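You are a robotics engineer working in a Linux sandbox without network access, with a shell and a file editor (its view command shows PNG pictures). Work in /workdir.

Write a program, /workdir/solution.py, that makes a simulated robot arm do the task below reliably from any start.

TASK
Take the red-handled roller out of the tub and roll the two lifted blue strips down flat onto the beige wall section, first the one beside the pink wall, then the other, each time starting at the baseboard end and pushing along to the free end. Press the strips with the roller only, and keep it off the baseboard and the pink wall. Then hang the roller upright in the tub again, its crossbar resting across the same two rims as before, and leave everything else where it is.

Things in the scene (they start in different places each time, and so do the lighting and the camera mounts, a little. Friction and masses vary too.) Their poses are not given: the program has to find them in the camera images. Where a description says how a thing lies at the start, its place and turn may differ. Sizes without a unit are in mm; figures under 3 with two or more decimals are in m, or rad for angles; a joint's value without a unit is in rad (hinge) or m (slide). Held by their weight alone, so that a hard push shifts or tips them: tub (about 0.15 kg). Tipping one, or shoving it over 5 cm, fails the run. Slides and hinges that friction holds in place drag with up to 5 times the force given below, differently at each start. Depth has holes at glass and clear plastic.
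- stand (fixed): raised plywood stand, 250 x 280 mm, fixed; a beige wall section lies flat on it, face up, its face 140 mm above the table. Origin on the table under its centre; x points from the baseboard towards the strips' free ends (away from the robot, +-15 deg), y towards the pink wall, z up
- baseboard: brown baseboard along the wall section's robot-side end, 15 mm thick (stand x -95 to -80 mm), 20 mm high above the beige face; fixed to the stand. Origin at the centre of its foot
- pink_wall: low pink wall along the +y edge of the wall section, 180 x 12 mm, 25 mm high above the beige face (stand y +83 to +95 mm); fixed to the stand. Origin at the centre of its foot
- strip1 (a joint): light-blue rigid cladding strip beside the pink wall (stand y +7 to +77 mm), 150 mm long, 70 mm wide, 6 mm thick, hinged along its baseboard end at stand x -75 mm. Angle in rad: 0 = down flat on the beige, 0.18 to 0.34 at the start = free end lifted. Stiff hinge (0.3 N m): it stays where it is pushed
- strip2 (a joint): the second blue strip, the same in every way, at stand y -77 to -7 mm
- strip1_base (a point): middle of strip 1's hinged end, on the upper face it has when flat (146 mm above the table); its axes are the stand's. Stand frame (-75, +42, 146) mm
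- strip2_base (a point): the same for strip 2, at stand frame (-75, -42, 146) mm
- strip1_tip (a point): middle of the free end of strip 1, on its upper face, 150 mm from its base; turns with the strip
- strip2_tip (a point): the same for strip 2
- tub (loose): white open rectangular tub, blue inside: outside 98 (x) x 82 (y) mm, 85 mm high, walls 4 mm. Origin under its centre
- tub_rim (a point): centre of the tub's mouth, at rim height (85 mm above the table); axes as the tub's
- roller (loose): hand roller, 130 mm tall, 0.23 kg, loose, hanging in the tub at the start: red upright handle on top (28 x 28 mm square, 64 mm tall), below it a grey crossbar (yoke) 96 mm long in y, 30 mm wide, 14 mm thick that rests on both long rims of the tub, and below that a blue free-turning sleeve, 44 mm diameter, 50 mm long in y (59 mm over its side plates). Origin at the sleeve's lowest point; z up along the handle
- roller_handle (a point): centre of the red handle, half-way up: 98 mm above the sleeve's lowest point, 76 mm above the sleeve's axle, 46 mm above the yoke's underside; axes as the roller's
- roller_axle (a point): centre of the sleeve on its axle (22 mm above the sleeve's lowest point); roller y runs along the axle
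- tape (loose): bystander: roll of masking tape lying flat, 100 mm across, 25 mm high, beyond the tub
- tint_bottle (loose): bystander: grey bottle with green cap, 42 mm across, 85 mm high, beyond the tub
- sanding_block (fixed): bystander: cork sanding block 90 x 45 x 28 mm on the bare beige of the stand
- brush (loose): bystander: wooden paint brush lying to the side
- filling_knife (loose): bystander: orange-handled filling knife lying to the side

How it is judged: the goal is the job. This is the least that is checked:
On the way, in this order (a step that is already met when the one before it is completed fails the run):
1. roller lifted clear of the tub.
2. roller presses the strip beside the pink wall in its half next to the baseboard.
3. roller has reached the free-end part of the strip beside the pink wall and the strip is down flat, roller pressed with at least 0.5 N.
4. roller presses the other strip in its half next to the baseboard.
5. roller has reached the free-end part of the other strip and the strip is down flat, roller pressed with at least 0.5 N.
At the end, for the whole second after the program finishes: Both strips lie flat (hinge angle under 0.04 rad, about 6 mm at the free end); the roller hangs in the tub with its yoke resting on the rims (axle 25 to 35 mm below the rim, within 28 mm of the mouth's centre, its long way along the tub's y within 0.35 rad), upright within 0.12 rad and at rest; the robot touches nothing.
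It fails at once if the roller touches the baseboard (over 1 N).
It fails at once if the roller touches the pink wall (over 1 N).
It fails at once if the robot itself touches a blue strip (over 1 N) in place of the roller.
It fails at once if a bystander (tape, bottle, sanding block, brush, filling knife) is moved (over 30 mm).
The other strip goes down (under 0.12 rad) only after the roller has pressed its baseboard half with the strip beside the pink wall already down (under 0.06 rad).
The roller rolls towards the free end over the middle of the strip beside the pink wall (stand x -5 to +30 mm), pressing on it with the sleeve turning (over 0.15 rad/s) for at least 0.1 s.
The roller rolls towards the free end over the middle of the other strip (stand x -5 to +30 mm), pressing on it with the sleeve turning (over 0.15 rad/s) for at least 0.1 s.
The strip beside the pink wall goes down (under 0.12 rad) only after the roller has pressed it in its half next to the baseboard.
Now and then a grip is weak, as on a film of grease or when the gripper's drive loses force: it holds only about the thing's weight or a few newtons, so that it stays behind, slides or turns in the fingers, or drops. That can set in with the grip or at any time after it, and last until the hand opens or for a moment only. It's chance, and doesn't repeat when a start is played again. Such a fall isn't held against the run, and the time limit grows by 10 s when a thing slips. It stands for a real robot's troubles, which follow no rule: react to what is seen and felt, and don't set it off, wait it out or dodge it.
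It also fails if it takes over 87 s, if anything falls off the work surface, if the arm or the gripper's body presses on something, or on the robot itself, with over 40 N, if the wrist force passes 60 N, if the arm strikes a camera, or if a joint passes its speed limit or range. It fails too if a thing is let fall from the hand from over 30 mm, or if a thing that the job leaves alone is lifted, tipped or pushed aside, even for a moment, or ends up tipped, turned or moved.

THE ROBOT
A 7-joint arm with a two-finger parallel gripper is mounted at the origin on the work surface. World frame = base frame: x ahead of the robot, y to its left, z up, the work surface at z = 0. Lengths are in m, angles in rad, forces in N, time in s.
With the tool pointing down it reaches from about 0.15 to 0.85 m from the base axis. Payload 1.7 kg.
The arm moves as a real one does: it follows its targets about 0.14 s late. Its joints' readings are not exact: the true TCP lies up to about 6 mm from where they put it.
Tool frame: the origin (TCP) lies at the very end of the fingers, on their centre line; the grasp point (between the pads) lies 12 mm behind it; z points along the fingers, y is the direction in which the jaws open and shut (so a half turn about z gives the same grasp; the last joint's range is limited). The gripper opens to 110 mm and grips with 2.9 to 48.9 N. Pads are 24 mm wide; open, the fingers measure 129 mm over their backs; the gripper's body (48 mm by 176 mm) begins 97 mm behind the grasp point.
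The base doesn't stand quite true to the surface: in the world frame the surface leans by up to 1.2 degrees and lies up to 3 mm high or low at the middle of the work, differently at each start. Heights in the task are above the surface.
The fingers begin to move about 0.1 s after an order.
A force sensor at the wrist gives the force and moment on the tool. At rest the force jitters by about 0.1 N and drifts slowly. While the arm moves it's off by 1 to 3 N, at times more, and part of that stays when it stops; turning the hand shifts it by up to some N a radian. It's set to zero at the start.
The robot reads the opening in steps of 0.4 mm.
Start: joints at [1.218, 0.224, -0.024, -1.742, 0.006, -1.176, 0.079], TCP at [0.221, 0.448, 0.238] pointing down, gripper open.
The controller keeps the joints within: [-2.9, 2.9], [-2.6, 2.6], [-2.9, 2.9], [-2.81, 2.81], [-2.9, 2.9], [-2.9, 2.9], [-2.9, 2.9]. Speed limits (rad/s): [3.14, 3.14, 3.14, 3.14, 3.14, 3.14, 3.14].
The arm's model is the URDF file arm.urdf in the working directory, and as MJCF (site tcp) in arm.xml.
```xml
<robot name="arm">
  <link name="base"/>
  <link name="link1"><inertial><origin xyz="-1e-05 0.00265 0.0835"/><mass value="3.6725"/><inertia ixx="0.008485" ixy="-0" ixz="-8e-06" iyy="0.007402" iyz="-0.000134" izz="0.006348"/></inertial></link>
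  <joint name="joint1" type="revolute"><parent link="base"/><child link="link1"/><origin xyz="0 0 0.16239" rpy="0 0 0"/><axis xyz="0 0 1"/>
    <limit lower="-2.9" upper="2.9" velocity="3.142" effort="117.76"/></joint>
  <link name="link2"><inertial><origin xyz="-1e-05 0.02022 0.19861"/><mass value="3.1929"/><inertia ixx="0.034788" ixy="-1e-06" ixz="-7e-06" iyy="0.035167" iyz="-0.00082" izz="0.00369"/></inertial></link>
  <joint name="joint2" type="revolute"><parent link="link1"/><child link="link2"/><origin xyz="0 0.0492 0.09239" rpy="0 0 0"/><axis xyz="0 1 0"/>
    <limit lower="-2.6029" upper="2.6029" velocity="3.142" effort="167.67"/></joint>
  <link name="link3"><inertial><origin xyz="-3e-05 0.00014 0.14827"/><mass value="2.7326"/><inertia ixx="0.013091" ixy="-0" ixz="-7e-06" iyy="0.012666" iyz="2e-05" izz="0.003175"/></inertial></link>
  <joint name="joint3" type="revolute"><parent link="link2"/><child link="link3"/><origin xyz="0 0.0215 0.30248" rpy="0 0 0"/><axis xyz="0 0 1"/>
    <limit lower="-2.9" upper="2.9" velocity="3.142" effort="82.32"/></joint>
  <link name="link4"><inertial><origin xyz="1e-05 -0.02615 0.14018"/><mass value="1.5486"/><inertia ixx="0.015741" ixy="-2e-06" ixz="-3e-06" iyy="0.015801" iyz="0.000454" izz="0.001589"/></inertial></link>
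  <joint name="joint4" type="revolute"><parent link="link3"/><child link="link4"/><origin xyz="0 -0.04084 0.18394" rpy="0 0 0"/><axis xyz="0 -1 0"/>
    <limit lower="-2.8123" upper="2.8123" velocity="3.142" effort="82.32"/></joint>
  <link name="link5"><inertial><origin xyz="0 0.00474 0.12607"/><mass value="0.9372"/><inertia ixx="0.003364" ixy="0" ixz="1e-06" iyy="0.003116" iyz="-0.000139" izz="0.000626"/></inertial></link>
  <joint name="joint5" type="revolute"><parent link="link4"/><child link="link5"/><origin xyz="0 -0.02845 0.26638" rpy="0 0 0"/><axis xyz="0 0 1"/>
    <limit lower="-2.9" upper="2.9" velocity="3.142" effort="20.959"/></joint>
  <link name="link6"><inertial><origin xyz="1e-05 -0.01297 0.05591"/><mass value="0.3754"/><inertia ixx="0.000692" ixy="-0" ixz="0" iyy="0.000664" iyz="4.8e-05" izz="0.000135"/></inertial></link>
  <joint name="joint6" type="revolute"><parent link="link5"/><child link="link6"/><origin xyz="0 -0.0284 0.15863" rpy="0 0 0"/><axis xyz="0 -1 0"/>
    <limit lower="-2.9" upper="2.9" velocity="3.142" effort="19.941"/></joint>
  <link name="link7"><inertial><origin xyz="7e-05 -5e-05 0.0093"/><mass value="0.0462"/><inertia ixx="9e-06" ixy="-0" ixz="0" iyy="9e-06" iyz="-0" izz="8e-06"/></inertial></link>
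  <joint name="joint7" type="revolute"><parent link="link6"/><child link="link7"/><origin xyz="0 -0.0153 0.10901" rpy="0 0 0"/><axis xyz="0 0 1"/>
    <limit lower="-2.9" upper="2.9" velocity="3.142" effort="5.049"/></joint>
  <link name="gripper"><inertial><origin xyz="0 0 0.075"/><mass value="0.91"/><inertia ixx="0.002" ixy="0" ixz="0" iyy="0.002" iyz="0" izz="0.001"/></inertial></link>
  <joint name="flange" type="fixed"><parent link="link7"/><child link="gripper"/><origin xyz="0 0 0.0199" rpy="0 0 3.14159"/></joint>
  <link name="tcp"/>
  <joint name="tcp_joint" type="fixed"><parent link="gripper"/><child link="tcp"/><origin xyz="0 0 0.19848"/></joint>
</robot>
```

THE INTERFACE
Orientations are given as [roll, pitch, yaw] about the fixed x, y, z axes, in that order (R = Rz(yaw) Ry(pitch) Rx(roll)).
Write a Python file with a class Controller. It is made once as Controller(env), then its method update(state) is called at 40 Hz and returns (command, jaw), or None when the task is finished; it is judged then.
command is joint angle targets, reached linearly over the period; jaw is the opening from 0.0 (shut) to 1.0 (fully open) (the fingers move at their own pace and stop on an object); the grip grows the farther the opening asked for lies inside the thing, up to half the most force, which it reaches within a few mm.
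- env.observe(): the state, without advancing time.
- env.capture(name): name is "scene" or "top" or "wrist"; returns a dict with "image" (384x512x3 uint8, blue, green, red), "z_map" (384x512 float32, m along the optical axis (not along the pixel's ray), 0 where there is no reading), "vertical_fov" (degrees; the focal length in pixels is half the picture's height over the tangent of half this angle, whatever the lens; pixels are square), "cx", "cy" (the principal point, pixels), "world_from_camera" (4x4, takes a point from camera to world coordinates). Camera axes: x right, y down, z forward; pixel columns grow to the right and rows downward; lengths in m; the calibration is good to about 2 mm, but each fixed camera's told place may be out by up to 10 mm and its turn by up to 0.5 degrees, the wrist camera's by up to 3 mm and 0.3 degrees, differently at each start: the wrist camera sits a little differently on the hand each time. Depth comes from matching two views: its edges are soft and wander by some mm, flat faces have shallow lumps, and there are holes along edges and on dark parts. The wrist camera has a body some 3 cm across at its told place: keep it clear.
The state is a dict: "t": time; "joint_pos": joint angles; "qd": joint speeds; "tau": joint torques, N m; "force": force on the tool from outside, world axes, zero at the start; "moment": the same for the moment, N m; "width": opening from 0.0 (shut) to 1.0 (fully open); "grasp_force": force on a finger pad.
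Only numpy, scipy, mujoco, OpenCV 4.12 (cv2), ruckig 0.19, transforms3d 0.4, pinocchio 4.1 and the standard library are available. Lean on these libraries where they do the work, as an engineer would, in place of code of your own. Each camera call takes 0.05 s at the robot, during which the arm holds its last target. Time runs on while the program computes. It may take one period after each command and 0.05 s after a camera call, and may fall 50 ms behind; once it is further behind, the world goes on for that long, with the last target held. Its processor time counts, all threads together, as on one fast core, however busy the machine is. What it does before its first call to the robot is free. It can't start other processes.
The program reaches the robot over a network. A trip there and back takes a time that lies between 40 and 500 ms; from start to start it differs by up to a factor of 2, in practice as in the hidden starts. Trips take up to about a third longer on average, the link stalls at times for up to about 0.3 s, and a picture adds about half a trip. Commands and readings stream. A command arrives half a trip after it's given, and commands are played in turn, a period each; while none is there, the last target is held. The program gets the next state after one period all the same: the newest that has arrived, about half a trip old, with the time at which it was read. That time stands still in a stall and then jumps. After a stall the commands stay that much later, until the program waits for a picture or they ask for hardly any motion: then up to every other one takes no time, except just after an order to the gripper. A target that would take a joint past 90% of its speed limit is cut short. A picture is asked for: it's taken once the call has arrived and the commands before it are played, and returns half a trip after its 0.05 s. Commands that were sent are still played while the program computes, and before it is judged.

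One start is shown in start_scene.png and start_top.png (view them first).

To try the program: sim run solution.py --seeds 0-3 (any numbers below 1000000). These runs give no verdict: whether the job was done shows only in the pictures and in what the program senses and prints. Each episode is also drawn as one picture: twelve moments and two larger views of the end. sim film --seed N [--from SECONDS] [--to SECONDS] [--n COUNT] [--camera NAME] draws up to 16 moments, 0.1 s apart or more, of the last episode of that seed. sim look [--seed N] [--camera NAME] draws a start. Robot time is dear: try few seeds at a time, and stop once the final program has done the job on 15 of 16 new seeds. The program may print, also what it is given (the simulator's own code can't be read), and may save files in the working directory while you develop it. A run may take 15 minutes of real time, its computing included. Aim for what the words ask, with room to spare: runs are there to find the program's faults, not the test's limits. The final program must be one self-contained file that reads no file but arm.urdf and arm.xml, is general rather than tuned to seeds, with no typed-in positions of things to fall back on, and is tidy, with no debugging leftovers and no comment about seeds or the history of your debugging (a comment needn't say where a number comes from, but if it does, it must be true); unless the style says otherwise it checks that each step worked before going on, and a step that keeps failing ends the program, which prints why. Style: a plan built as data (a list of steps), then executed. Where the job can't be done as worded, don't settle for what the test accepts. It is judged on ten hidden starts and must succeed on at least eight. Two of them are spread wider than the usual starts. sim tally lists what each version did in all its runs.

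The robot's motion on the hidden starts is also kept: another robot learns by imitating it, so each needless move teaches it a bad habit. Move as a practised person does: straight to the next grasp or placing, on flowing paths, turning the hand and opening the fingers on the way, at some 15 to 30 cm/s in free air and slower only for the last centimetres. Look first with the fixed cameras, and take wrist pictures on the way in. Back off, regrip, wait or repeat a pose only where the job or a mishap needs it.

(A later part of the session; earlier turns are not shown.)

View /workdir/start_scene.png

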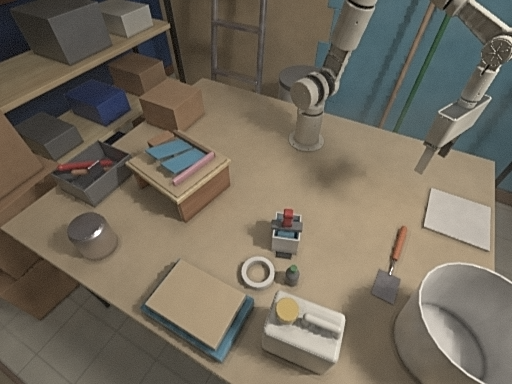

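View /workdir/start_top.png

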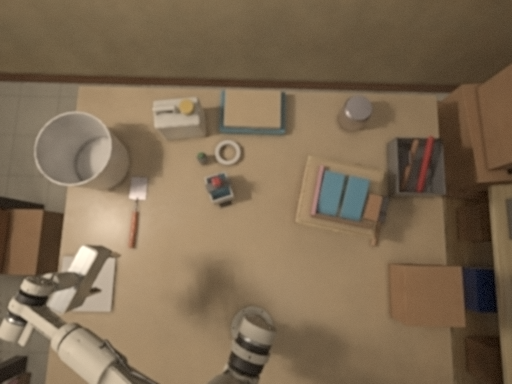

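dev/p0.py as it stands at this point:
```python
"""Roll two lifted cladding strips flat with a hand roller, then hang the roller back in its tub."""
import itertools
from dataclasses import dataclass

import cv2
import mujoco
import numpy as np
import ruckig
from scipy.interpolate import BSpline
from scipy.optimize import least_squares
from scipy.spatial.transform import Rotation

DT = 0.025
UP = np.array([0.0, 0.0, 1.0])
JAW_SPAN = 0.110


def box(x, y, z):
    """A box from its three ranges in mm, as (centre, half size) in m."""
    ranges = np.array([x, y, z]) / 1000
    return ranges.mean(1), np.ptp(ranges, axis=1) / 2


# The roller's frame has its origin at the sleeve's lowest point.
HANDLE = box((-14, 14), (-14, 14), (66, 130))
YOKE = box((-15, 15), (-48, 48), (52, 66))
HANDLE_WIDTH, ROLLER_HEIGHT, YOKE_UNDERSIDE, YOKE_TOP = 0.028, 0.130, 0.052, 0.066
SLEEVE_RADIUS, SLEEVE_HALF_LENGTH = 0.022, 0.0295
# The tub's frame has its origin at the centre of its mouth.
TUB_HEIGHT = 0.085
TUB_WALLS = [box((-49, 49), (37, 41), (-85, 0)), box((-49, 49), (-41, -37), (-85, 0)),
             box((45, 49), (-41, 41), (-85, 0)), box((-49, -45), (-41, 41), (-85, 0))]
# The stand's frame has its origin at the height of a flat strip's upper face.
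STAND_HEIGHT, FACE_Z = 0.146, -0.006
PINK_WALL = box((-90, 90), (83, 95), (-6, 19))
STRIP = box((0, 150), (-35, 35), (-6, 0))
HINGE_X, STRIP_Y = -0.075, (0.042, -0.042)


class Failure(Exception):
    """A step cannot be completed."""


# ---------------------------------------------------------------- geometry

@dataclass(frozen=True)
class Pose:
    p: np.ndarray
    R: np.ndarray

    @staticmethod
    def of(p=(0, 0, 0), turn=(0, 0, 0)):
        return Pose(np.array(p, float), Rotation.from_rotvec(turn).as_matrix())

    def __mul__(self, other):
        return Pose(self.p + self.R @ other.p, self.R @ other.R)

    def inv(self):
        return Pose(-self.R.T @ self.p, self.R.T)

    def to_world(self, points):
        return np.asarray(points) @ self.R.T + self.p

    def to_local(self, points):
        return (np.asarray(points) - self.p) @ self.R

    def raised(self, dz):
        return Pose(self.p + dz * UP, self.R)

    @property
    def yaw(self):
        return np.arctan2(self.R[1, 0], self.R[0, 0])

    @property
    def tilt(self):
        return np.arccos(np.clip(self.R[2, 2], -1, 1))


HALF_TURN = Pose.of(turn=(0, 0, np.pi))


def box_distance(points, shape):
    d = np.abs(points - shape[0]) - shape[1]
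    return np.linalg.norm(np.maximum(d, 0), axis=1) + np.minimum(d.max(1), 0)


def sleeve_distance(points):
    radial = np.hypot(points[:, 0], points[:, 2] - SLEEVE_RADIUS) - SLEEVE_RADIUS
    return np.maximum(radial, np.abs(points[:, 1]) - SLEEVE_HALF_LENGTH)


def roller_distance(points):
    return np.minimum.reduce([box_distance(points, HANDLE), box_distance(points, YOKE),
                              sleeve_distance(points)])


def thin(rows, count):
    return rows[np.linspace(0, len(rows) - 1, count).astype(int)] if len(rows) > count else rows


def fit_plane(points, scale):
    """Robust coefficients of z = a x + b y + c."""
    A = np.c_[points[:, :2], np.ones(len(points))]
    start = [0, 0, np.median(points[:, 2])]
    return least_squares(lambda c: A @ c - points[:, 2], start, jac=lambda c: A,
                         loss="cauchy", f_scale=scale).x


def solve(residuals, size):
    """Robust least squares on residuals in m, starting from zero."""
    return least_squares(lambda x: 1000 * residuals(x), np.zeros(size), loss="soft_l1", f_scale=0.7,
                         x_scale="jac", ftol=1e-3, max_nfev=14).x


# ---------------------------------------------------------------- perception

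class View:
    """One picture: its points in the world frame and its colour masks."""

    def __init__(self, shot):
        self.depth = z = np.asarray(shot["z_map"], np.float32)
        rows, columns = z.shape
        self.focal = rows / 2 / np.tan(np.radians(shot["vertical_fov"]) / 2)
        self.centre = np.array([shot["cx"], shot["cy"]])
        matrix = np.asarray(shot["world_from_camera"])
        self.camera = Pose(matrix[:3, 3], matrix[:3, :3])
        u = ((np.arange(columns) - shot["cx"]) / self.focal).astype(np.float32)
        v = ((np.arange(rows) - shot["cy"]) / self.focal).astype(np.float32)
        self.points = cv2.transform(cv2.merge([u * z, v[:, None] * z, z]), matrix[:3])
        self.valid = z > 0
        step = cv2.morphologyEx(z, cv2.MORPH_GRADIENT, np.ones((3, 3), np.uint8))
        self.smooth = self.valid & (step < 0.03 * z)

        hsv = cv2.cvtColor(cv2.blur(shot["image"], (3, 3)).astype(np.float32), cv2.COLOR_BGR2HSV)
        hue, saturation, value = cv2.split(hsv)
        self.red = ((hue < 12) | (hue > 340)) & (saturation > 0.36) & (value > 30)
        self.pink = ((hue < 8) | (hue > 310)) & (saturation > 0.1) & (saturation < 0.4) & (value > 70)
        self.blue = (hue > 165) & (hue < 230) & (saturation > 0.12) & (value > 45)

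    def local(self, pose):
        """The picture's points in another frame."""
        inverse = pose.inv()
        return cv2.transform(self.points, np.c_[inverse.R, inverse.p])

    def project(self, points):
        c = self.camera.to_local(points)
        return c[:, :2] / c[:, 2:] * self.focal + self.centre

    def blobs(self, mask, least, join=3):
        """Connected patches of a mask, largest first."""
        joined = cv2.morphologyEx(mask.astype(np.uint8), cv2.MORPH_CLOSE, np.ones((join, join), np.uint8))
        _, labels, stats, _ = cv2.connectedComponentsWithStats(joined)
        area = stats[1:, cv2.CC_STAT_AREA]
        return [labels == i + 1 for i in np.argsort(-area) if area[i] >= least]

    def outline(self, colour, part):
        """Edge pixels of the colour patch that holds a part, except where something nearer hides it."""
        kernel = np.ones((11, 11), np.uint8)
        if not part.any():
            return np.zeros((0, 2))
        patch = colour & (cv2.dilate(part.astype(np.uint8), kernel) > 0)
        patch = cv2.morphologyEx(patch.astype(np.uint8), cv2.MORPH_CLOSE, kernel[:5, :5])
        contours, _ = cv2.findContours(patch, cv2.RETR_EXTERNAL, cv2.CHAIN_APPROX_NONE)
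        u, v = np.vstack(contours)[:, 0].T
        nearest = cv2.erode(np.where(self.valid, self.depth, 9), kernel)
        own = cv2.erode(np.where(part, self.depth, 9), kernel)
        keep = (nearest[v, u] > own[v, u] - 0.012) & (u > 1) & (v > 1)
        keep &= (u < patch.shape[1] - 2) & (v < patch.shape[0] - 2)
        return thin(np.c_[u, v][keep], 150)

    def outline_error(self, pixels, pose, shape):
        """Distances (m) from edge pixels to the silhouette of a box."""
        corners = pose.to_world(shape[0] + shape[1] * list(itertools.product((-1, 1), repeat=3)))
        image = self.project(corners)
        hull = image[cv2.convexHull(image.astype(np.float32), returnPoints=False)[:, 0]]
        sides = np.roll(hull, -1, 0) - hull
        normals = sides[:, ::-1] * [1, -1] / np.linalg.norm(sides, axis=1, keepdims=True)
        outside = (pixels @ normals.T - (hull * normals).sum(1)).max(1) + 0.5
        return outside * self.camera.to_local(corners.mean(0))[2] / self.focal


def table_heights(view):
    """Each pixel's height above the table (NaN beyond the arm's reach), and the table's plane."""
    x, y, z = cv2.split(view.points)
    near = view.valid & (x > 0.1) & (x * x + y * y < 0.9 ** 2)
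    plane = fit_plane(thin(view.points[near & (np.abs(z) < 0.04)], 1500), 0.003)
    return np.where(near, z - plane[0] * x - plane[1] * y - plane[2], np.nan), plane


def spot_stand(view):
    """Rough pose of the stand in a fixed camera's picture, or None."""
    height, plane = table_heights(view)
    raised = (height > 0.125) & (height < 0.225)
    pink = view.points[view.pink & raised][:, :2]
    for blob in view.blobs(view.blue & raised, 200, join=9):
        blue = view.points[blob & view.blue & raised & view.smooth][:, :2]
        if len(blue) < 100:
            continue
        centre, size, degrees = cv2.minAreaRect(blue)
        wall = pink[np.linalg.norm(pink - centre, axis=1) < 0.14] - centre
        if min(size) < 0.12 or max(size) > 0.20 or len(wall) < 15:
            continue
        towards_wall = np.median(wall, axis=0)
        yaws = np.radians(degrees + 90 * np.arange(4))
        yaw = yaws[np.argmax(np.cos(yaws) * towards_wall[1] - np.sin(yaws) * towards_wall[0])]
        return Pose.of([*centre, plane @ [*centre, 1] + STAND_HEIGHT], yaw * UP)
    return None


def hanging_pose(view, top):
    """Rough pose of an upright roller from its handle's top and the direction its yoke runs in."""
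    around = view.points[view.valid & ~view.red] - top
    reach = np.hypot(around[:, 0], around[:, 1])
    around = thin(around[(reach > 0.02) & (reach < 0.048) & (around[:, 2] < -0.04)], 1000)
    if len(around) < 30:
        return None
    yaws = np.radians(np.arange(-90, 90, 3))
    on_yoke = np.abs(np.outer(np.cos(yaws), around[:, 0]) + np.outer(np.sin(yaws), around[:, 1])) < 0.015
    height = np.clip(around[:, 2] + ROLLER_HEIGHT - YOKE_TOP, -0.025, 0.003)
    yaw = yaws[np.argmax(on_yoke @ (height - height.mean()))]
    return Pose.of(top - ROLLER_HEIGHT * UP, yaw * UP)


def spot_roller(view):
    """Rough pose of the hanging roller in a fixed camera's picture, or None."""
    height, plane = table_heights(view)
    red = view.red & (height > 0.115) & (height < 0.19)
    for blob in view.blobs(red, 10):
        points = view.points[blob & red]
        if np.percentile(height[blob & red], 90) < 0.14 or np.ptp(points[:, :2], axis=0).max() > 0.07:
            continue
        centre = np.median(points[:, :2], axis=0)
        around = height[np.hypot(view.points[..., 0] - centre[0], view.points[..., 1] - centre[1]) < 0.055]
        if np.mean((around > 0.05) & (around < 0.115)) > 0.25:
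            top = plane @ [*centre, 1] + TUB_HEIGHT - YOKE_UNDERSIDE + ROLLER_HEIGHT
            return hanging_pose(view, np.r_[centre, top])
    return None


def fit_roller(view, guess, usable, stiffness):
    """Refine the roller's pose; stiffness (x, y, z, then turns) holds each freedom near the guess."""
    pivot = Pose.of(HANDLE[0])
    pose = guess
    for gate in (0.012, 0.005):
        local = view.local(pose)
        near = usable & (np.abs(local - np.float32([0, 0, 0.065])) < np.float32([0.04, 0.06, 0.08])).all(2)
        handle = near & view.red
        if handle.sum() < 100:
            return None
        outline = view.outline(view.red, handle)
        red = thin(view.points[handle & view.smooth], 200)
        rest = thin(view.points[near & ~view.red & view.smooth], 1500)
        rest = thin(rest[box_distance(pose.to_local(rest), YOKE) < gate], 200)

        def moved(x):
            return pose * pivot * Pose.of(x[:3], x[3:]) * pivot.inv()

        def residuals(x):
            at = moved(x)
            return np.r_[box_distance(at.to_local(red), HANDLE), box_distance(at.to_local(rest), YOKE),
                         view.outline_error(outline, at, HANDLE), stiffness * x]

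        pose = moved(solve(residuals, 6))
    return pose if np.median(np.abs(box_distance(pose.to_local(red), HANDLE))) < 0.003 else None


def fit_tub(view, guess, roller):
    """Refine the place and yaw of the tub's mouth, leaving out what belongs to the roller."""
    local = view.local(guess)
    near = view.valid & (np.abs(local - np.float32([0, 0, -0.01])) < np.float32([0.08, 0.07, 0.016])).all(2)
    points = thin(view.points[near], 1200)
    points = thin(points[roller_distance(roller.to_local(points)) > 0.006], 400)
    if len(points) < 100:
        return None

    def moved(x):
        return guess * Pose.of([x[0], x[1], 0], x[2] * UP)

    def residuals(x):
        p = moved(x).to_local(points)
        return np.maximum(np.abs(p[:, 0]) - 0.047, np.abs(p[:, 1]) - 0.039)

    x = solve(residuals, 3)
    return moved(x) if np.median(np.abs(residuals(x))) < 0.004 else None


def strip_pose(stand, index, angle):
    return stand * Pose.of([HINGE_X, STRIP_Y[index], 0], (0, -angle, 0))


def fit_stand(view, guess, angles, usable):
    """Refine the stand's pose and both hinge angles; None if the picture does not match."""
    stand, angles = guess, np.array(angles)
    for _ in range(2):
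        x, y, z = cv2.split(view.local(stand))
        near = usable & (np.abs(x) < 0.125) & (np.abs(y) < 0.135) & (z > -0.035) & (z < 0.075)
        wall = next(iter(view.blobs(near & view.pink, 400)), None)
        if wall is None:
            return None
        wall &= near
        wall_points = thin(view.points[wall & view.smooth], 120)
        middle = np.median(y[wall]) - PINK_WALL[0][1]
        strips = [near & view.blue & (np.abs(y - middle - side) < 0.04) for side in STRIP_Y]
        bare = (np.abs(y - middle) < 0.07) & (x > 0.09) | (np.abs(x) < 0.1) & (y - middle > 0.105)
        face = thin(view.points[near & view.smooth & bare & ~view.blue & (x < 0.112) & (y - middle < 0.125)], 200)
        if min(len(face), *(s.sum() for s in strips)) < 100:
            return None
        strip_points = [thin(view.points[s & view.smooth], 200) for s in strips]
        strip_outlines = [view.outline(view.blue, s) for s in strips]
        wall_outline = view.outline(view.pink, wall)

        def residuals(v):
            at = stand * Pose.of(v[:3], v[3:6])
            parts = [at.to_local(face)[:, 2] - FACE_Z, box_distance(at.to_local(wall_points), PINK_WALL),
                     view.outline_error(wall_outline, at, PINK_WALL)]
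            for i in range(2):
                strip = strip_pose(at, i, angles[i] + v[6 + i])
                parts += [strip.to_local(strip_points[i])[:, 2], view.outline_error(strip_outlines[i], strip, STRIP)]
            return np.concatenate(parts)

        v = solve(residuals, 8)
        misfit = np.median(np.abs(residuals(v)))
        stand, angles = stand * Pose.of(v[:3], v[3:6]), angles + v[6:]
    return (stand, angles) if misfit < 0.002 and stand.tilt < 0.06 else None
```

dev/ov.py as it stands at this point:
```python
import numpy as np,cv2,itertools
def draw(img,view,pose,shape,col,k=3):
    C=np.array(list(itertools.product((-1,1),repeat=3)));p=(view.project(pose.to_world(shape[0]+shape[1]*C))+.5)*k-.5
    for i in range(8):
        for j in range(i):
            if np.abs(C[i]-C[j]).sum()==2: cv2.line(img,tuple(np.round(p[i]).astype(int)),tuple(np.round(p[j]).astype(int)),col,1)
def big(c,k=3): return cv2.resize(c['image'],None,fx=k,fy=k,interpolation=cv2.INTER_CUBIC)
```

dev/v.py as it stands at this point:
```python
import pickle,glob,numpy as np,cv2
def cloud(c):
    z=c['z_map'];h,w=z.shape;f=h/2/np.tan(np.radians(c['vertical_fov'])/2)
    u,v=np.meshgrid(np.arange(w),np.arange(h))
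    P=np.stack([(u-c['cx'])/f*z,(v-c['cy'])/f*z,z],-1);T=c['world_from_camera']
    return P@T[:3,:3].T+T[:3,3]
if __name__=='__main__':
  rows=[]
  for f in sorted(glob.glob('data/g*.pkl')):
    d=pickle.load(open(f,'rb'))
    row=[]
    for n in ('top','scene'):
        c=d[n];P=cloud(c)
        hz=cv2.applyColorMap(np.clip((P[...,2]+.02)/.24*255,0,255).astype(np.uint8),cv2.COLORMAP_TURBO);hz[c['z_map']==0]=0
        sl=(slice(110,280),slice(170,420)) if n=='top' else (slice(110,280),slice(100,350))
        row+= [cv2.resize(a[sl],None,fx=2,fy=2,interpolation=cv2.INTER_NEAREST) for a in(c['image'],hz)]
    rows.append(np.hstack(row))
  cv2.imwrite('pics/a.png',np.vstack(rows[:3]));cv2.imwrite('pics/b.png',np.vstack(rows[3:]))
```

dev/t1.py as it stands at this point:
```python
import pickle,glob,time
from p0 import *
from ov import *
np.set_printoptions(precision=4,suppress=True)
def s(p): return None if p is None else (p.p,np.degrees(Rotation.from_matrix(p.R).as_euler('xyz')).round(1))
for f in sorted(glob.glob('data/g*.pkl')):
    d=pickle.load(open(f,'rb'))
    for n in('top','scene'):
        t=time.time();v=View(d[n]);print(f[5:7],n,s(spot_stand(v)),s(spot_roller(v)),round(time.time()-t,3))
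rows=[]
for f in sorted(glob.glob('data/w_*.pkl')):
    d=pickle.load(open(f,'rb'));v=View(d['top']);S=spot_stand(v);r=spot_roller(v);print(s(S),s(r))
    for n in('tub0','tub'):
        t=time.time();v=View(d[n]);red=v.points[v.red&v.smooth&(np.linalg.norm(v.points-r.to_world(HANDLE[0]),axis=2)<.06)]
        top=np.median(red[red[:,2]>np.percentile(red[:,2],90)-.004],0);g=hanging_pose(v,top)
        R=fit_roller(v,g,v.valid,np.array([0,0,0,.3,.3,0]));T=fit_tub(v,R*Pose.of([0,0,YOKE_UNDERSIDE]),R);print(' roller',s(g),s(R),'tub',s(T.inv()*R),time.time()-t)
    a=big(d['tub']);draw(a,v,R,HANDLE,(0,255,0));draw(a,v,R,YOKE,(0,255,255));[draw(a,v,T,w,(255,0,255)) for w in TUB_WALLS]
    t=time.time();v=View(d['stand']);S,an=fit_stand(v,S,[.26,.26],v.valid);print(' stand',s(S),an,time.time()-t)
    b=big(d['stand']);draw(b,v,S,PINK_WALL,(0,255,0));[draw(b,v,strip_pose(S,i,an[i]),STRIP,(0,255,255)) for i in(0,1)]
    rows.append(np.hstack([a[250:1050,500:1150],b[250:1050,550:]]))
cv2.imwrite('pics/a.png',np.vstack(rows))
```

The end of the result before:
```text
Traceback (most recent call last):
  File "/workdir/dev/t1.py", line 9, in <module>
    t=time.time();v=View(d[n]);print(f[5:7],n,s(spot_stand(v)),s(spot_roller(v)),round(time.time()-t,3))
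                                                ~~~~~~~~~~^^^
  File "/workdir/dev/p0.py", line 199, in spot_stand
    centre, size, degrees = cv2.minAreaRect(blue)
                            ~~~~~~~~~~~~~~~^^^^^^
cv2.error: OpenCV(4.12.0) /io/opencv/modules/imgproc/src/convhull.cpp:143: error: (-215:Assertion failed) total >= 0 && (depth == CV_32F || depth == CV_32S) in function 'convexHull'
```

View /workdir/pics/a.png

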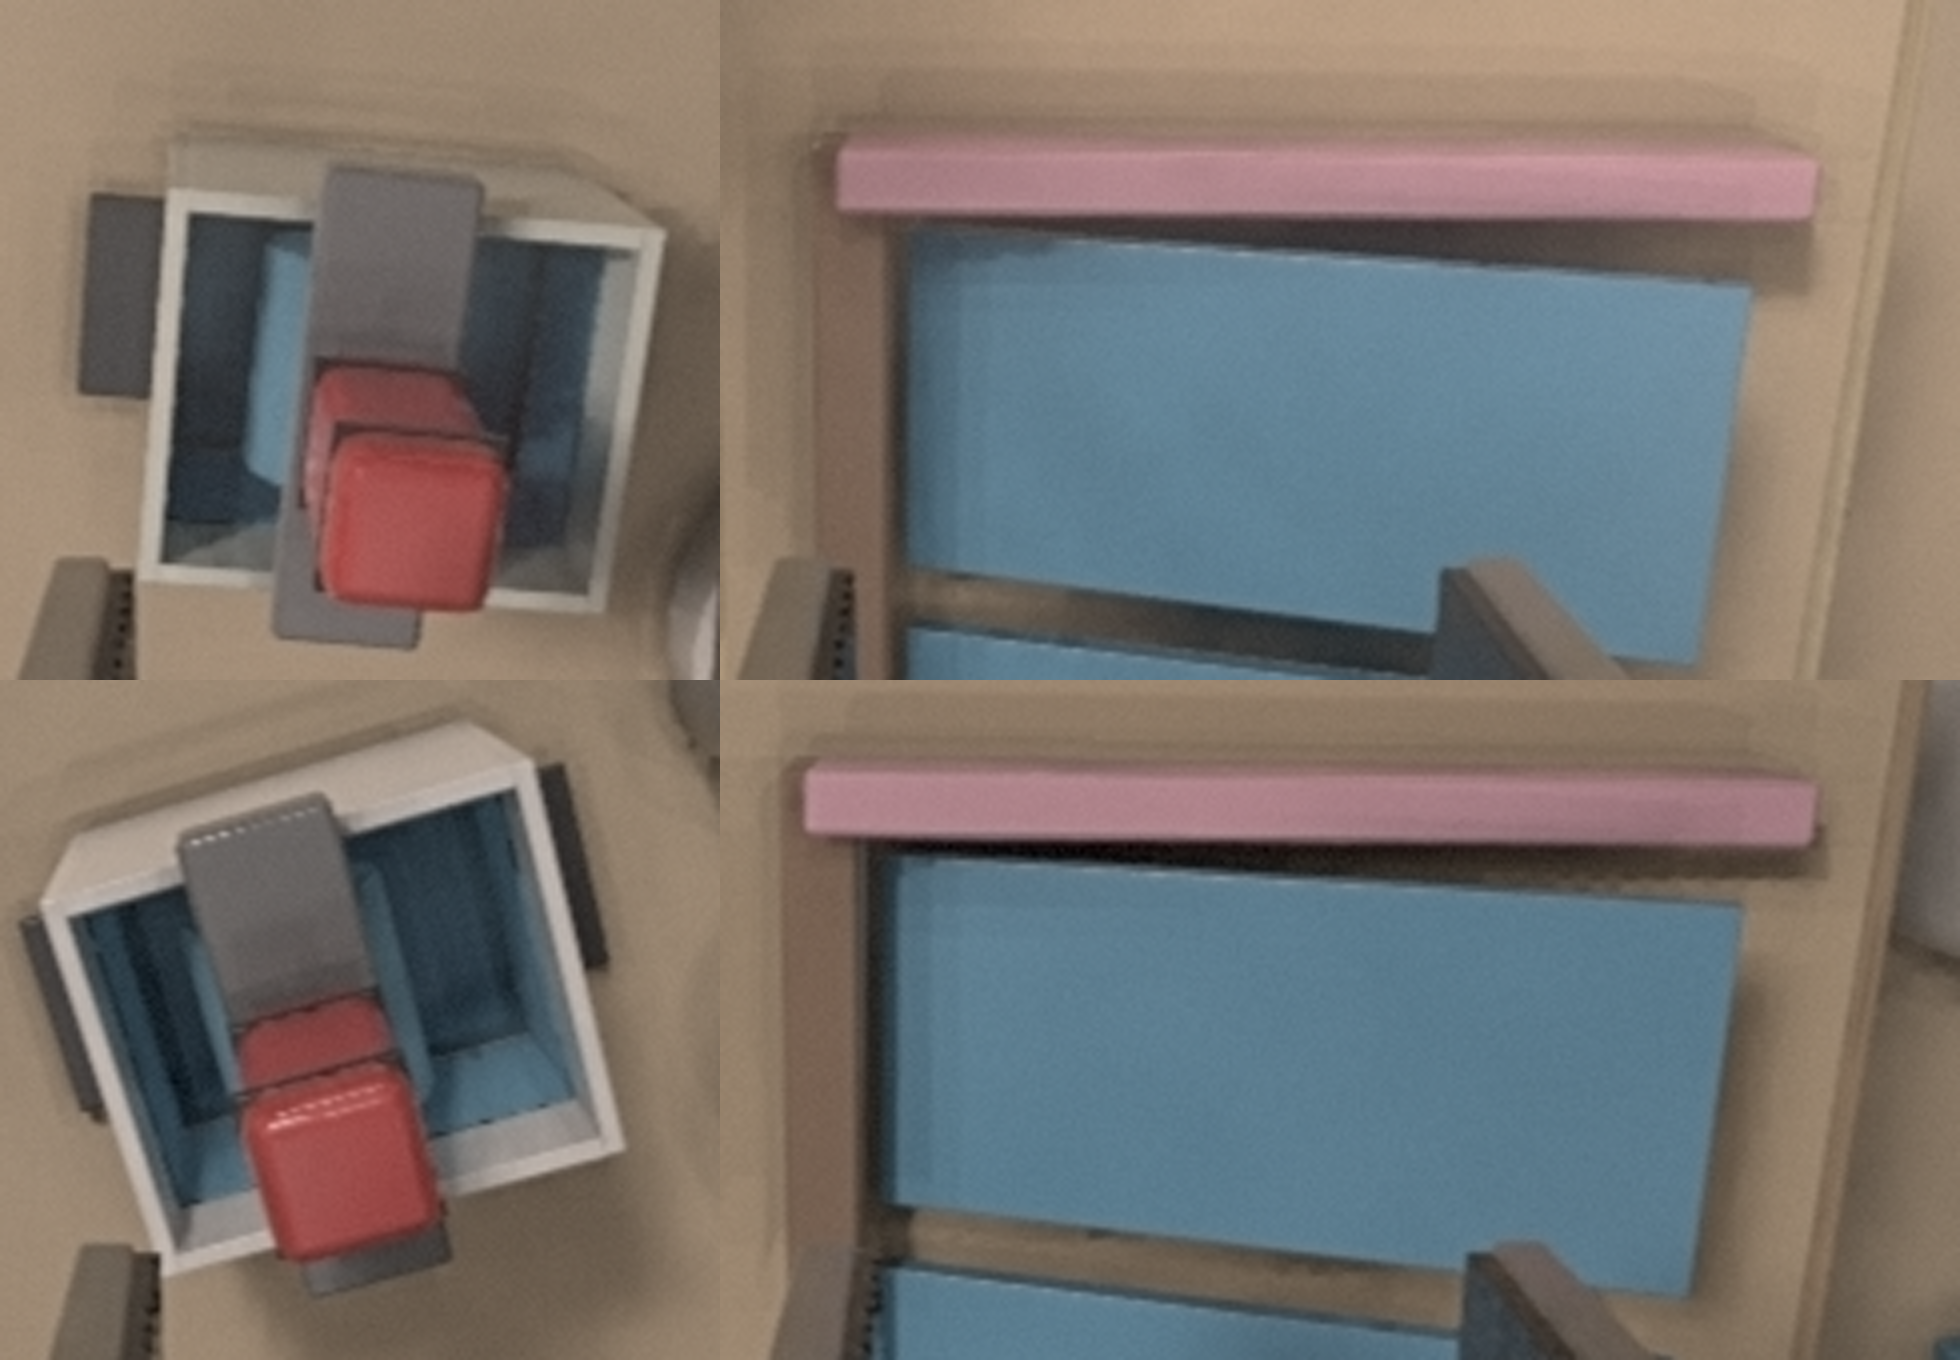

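```bash
cd /workdir; sed -i 's/cv2.minAreaRect(blue)/cv2.minAreaRect(np.ascontiguousarray(blue))/' dev/p0.py; OMP_NUM_THREADS=1 python dev/t1.py
```

```text
g0 top (array([ 0.4486, -0.2723,  0.1424]), array([ 0. ,  0. , 13.4])) (array([0.5006, 0.1611, 0.0315]), array([  0.,   0., -12.])) 0.036
g0 scene (array([ 0.456 , -0.2862,  0.1375]), array([ 0. ,  0. , 12.6])) (array([0.5251, 0.1516, 0.0254]), array([  0.,   0., -12.])) 0.025
g1 top (array([ 0.5029, -0.3187,  0.1526]), array([ 0. ,  0. , -9.4])) (array([0.4137, 0.1522, 0.0461]), array([ 0.,  0., 12.])) 0.025
g1 scene (array([ 0.4849, -0.3168,  0.1242]), array([ 0. ,  0. , -7.8])) (array([0.4099, 0.1627, 0.0221]), array([ 0.,  0., 21.])) 0.022
g2 top (array([0.5438, 0.1193, 0.1528]), array([0. , 0. , 9.7])) (array([ 0.548 , -0.1731,  0.0399]), array([0., 0., 6.])) 0.026
g2 scene (array([0.5407, 0.125 , 0.139 ]), array([0. , 0. , 9.3])) (array([ 0.5585, -0.1647,  0.0252]), array([0., 0., 3.])) 0.028
g3 top (array([0.5461, 0.2761, 0.1517]), array([ 0. ,  0. , -9.8])) (array([ 0.5158, -0.0966,  0.0337]), array([ 0.,  0., 15.])) 0.025
g3 scene (array([0.5262, 0.277 , 0.1552]), array([  0. ,   0. , -10.4])) (array([ 0.5138, -0.0933,  0.0353]), array([ 0.,  0., 45.])) 0.024
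g4 top (array([ 0.4658, -0.3413,  0.1332]), array([ 0. ,  0. , -5.8])) (array([0.5389, 0.2992, 0.0314]), array([  0.,   0., -18.])) 0.025
g4 scene (array([ 0.4661, -0.351 ,  0.1405]), array([ 0. ,  0. , -3.4])) (array([0.5488, 0.2967, 0.0366]), array([  0.,   0., -21.])) 0.03
g5 top (array([ 0.5033, -0.1958,  0.1455]), array([0. , 0. , 9.1])) (array([0.492 , 0.0757, 0.0317]), array([ 0.,  0., 27.])) 0.026
g5 scene (array([ 0.5032, -0.1998,  0.1564]), array([ 0. ,  0. , 10.4])) (array([0.5061, 0.0802, 0.0428]), array([ 0.,  0., 27.])) 0.029
(array([ 0.4498, -0.2744,  0.1421]), array([ 0. ,  0. , 13.1])) (array([0.5036, 0.16  , 0.0313]), array([  0.,   0., -12.]))
 roller (array([0.5082, 0.1479, 0.032 ]), array([ 0.,  0., -6.])) (array([0.5117, 0.142 , 0.0328]), array([-1.2, -1.6, -3.3])) tub (array([-0.0014, -0.0014, -0.052 ]), array([0. , 0. , 1.5])) 0.06094861030578613
 roller (array([0.5077, 0.1479, 0.032 ]), array([ 0.,  0., -6.])) (array([0.5112, 0.1427, 0.0326]), array([-0.8, -1.4, -3.6])) tub (array([-0.0016, -0.0011, -0.052 ]), array([0. , 0. , 1.1])) 0.05390524864196777
 stand (array([ 0.452 , -0.2883,  0.1468]), array([ 0.2,  1.3, 10.6])) [0.3114 0.2664] 0.06493091583251953
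(array([0.5449, 0.2752, 0.1517]), array([ 0. ,  0. , -9.6])) (array([ 0.5186, -0.0971,  0.0339]), array([ 0.,  0., 12.]))
 roller (array([ 0.5119, -0.1013,  0.0341]), array([ 0.,  0., 18.])) (array([ 0.5125, -0.1035,  0.0343]), array([ 0.1, -0.1, 18.1])) tub (array([-0.0042, -0.0032, -0.052 ]), array([0. , 0. , 2.1])) 0.05167388916015625
 roller (array([ 0.5119, -0.1015,  0.034 ]), array([ 0.,  0., 18.])) (array([ 0.5114, -0.1038,  0.0342]), array([ 0. ,  0.4, 14.2])) tub (array([-0.005 , -0.0036, -0.052 ]), array([ 0. ,  0. , -1.7])) 0.055422067642211914
 stand (array([0.5399, 0.2716, 0.1511]), array([  0.1,   0.5, -11.4])) [0.2954 0.2909] 0.05763864517211914
(array([ 0.5041, -0.3183,  0.1528]), array([ 0. ,  0. , -9.9])) (array([0.414 , 0.1526, 0.0461]), array([0., 0., 9.]))
 roller (array([0.406 , 0.1494, 0.0328]), array([ 0.,  0., 21.])) (array([0.4076, 0.1467, 0.0332]), array([-0. ,  0. , 20.5])) tub (array([ 0.0041, -0.0035, -0.052 ]), array([0. , 0. , 3.7])) 0.07529973983764648
 roller (array([0.4066, 0.1498, 0.0329]), array([ 0.,  0., 18.])) (array([0.4103, 0.1476, 0.0331]), array([ 0.1, -1.2, 16.8])) tub (array([ 0.0058, -0.0034, -0.052 ]), array([ 0. ,  0. , -0.8])) 0.08179116249084473
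 stand (array([ 0.4931, -0.3242,  0.1395]), array([  0.6,   0.3, -11.1])) [0.2269 0.1766] 0.09288573265075684
```

View /workdir/pics/a.png

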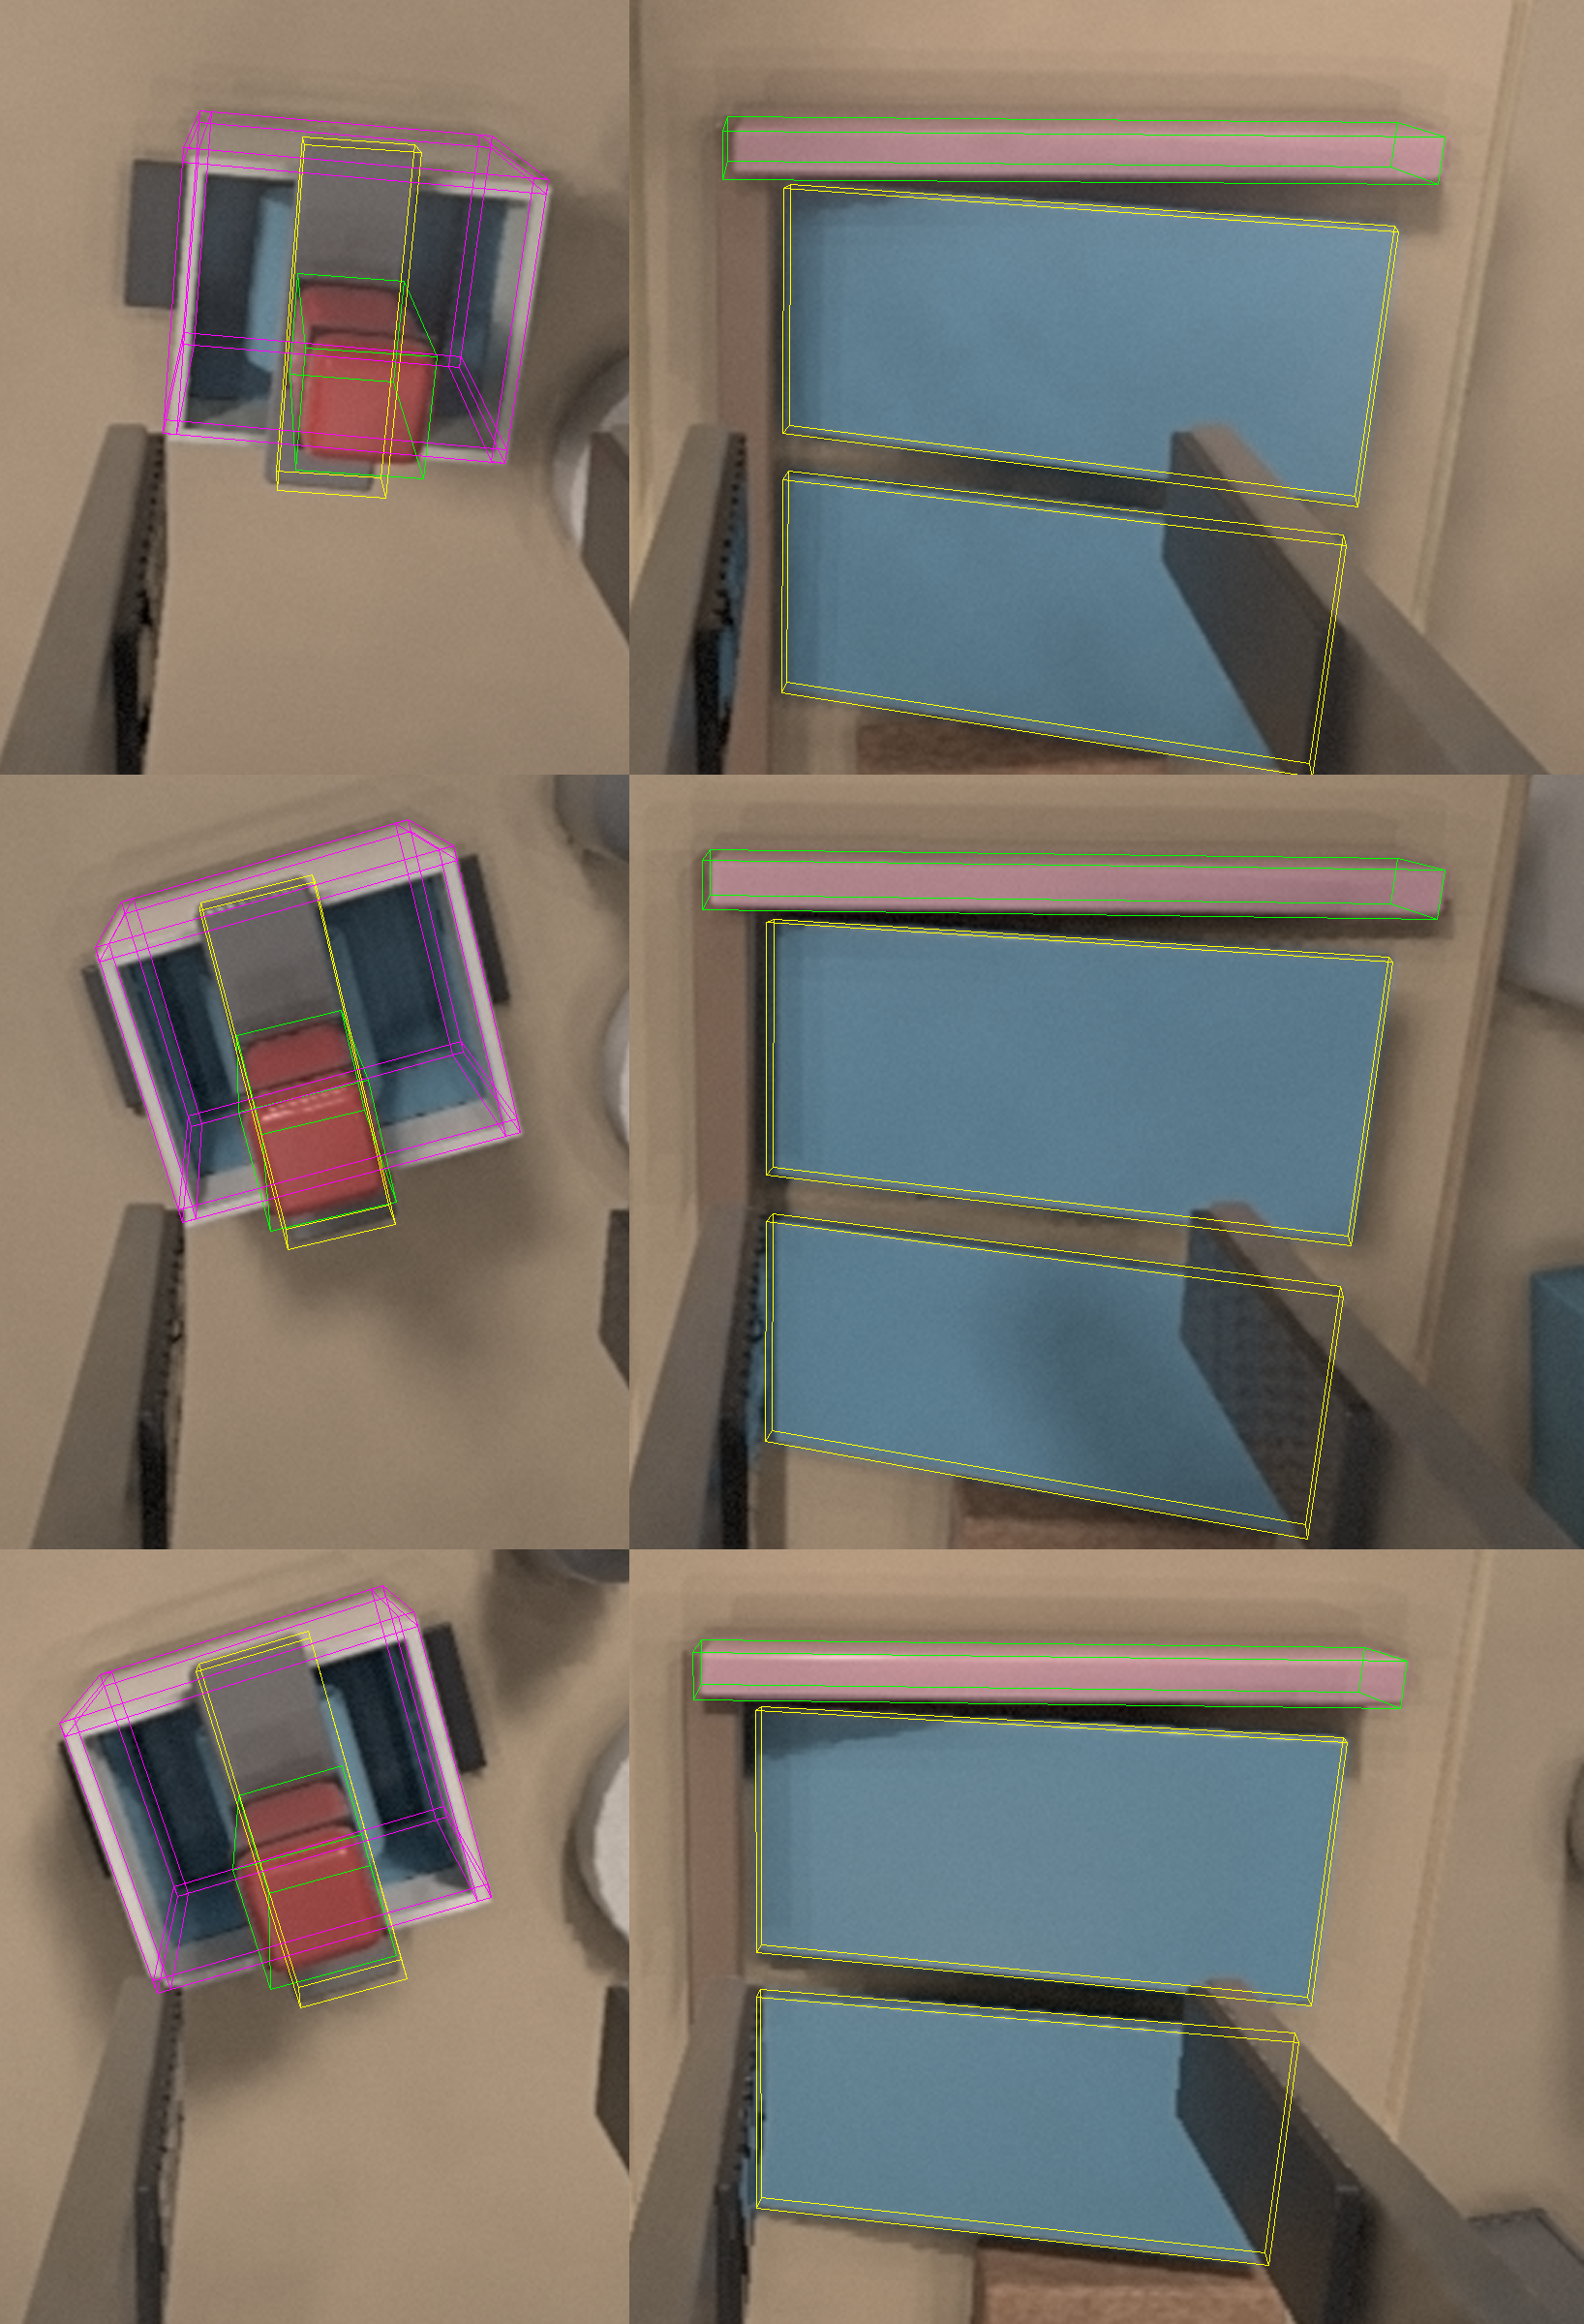

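```bash
cd /workdir; python - <<'E'
s=open('dev/p0.py').read()
s=s.replace('''def box(x, y, z):
    """A box from its three ranges in mm, as (centre, half size) in m."""
    ranges = np.array([x, y, z]) / 1000
    return ranges.mean(1), np.ptp(ranges, axis=1) / 2
''','''class Box:
    """A box given by its three ranges and the radius of its edges, in mm."""

    def __init__(self, x, y, z, radius=0.0):
        ranges = np.array([x, y, z]) / 1000
        self.radius = radius / 1000
        self.centre = ranges.mean(1)
        self.core = np.ptp(ranges, axis=1) / 2 - self.radius
        self.corners = self.centre + self.core * list(itertools.product((-1, 1), repeat=3))

    def distance(self, points):
        d = np.abs(points - self.centre) - self.core
        return np.linalg.norm(np.maximum(d, 0), axis=1) + np.minimum(d.max(1), 0) - self.radius
''')
import re
s=s.replace('= box(','= Box(').replace('[box(','[Box(').replace(' box((',' Box((')
s=s.replace('(66, 130))','(66, 130), radius=5)').replace('(52, 66))','(52, 66), radius=2)').replace('(-6, 19))','(-6, 19), radius=2)')
s=s.replace('''def box_distance(points, shape):
    d = np.abs(points - shape[0]) - shape[1]
    return np.linalg.norm(np.maximum(d, 0), axis=1) + np.minimum(d.max(1), 0)


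''','')
s=re.sub(r'box_distance\(((?:[a-z_\.]+\([a-z_]+\))|points), ([A-Z_]+)\)',r'\2.distance(\1)',s)
s=s.replace('HANDLE[0]','HANDLE.centre').replace('PINK_WALL[0]','PINK_WALL.centre')
a=s.index('        corners = pose.to_world(shape[0]');b=s.index('def table_heights')
s=s[:a]+'''        corners = pose.to_world(shape.corners)
        image = self.project(corners)
        order = cv2.convexHull(image.astype(np.float32), returnPoints=False)[:, 0]
        hull = image[order]
        sides = np.roll(hull, -1, 0) - hull
        offsets = pixels[:, None] - hull
        along = np.clip((offsets * sides).sum(2) / (sides * sides).sum(1), 0, 1)
        gaps = np.linalg.norm(offsets - along[..., None] * sides, axis=2)
        inside = (offsets[..., 0] * sides[:, 1] < offsets[..., 1] * sides[:, 0]).all(1)
        pixel_size = self.camera.to_local(corners[order])[gaps.argmin(1), 2] / self.focal
        return (np.where(inside, -1, 1) * gaps.min(1) + 0.5) * pixel_size - shape.radius


'''+s[b:]
s=s.replace('''        hsv = cv2.cvtColor(cv2.blur(shot["image"], (3, 3)).astype(np.float32), cv2.COLOR_BGR2HSV)
        hue, saturation, value = cv2.split(hsv)
''','''        hsv = cv2.cvtColor(cv2.blur(shot["image"], (3, 3)).astype(np.float32), cv2.COLOR_BGR2HSV)
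        hue, saturation, value = cv2.split(hsv)
        self.brightness = value
        self.grey = saturation < 0.15
''')
s=s.replace('''        rest = thin(view.points[near & ~view.red & view.smooth], 1500)
        rest = thin(rest[YOKE.distance(pose.to_local(rest)) < gate], 200)
''','''        yoke = near & view.grey & view.smooth
        yoke[yoke] = YOKE.distance(local[yoke]) < gate
        grey = thin(view.points[yoke], 200)
        yoke_outline = np.zeros((0, 2))
        if len(grey) > 50:
            shade = np.abs(view.brightness / np.median(view.brightness[yoke]) - 1) < 0.25
            edge = view.outline(view.grey & shade, yoke & shade)
            yoke_outline = edge[view.outline_error(edge, pose, HANDLE) > 0.004]
''').replace('''YOKE.distance(at.to_local(rest)),
                         view.outline_error(outline, at, HANDLE), stiffness * x]''','''YOKE.distance(at.to_local(grey)),
                         view.outline_error(outline, at, HANDLE), view.outline_error(yoke_outline, at, YOKE),
                         stiffness * x]''')
s=s.replace('loss="soft_l1", f_scale=0.7','loss="cauchy", f_scale=1.0')
open('dev/p0.py','w').write(s)
s=open('dev/ov.py').read().replace('shape[0]+shape[1]*C','shape.centre+(shape.core+shape.radius)*C');open('dev/ov.py','w').write(s)
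s=open('dev/t1.py').read().replace('HANDLE[0]','HANDLE.centre').replace("'data/g*.pkl'","'none'").replace("np.hstack([a[250:1050,500:1150],b[250:1050,550:]])","a[250:850,500:1150]").replace('vstack(rows)','hstack(rows)');open('dev/t1.py','w').write(s)
E
OMP_NUM_THREADS=1 python dev/t1.py
```

View /workdir/pics/a.png

```text
(array([ 0.4498, -0.2744,  0.1421]), array([ 0. ,  0. , 13.1])) (array([0.5036, 0.16  , 0.0313]), array([  0.,   0., -12.]))
 roller (array([0.5082, 0.1479, 0.032 ]), array([ 0.,  0., -6.])) (array([0.5067, 0.1422, 0.0327]), array([-1.3,  1.1, -5.1])) tub (array([-0.004 , -0.0017, -0.052 ]), array([ 0.,  0., -0.])) 0.13460469245910645
 roller (array([0.5077, 0.1479, 0.032 ]), array([ 0.,  0., -6.])) (array([0.5063, 0.1431, 0.0325]), array([-0.8,  1.3, -5.7])) tub (array([-0.0041, -0.0013, -0.052 ]), array([ 0. ,  0. , -0.7])) 0.12257075309753418
 stand (array([ 0.452 , -0.2884,  0.1468]), array([ 0.2,  1.3, 10.6])) [0.3115 0.2671] 0.20077848434448242
(array([0.5449, 0.2752, 0.1517]), array([ 0. ,  0. , -9.6])) (array([ 0.5186, -0.0971,  0.0339]), array([ 0.,  0., 12.]))
 roller (array([ 0.5119, -0.1013,  0.0341]), array([ 0.,  0., 18.])) (array([ 0.5122, -0.1039,  0.0344]), array([-0. ,  0.1, 17.6])) tub (array([-0.0043, -0.0037, -0.052 ]), array([0. , 0. , 1.4])) 0.1194303035736084
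 roller (array([ 0.5119, -0.1015,  0.034 ]), array([ 0.,  0., 18.])) (array([ 0.5114, -0.1043,  0.0344]), array([-0.1,  0.5, 16.5])) tub (array([-0.0051, -0.0042, -0.052 ]), array([0. , 0. , 0.6])) 0.11567068099975586
 stand (array([0.5399, 0.2716, 0.151 ]), array([  0.2,   0.5, -11.3])) [0.2957 0.2942] 0.12792754173278809
(array([ 0.5041, -0.3183,  0.1528]), array([ 0. ,  0. , -9.9])) (array([0.414 , 0.1526, 0.0461]), array([0., 0., 9.]))
 roller (array([0.406 , 0.1494, 0.0328]), array([ 0.,  0., 21.])) (array([0.4063, 0.1459, 0.0333]), array([-0.2,  0.6, 16.3])) tub (array([ 0.0026, -0.004 , -0.052 ]), array([ 0.,  0., -1.])) 0.0827937126159668
 roller (array([0.4066, 0.1498, 0.0329]), array([ 0.,  0., 18.])) (array([0.4066, 0.1462, 0.0332]), array([-0.1,  0.3, 16.7])) tub (array([ 0.0029, -0.0036, -0.052 ]), array([ 0. ,  0. , -1.2])) 0.08940386772155762
 stand (array([ 0.4932, -0.3242,  0.1395]), array([  0.7,   0.2, -11.1])) [0.2267 0.1776] 0.10681891441345215
```

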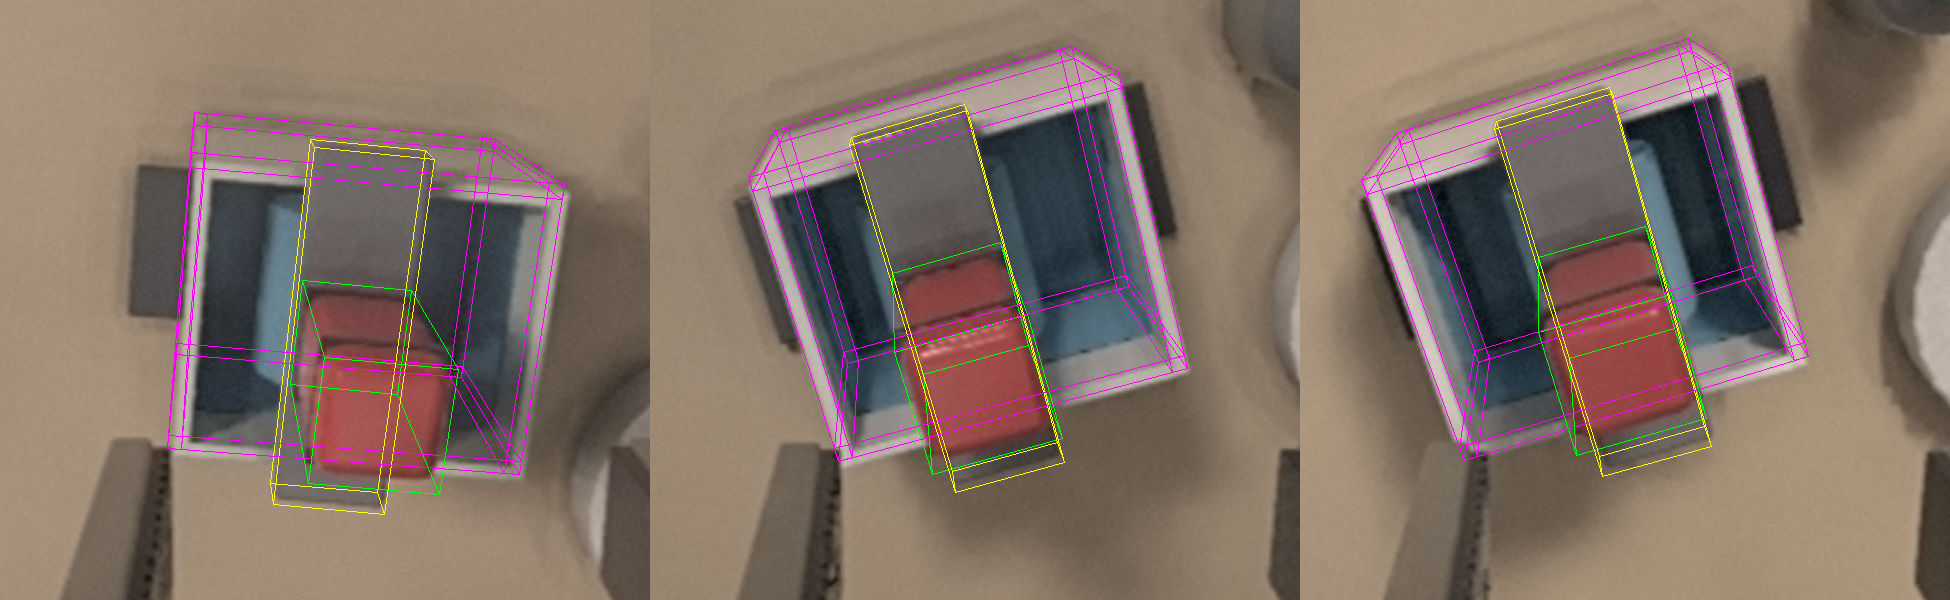

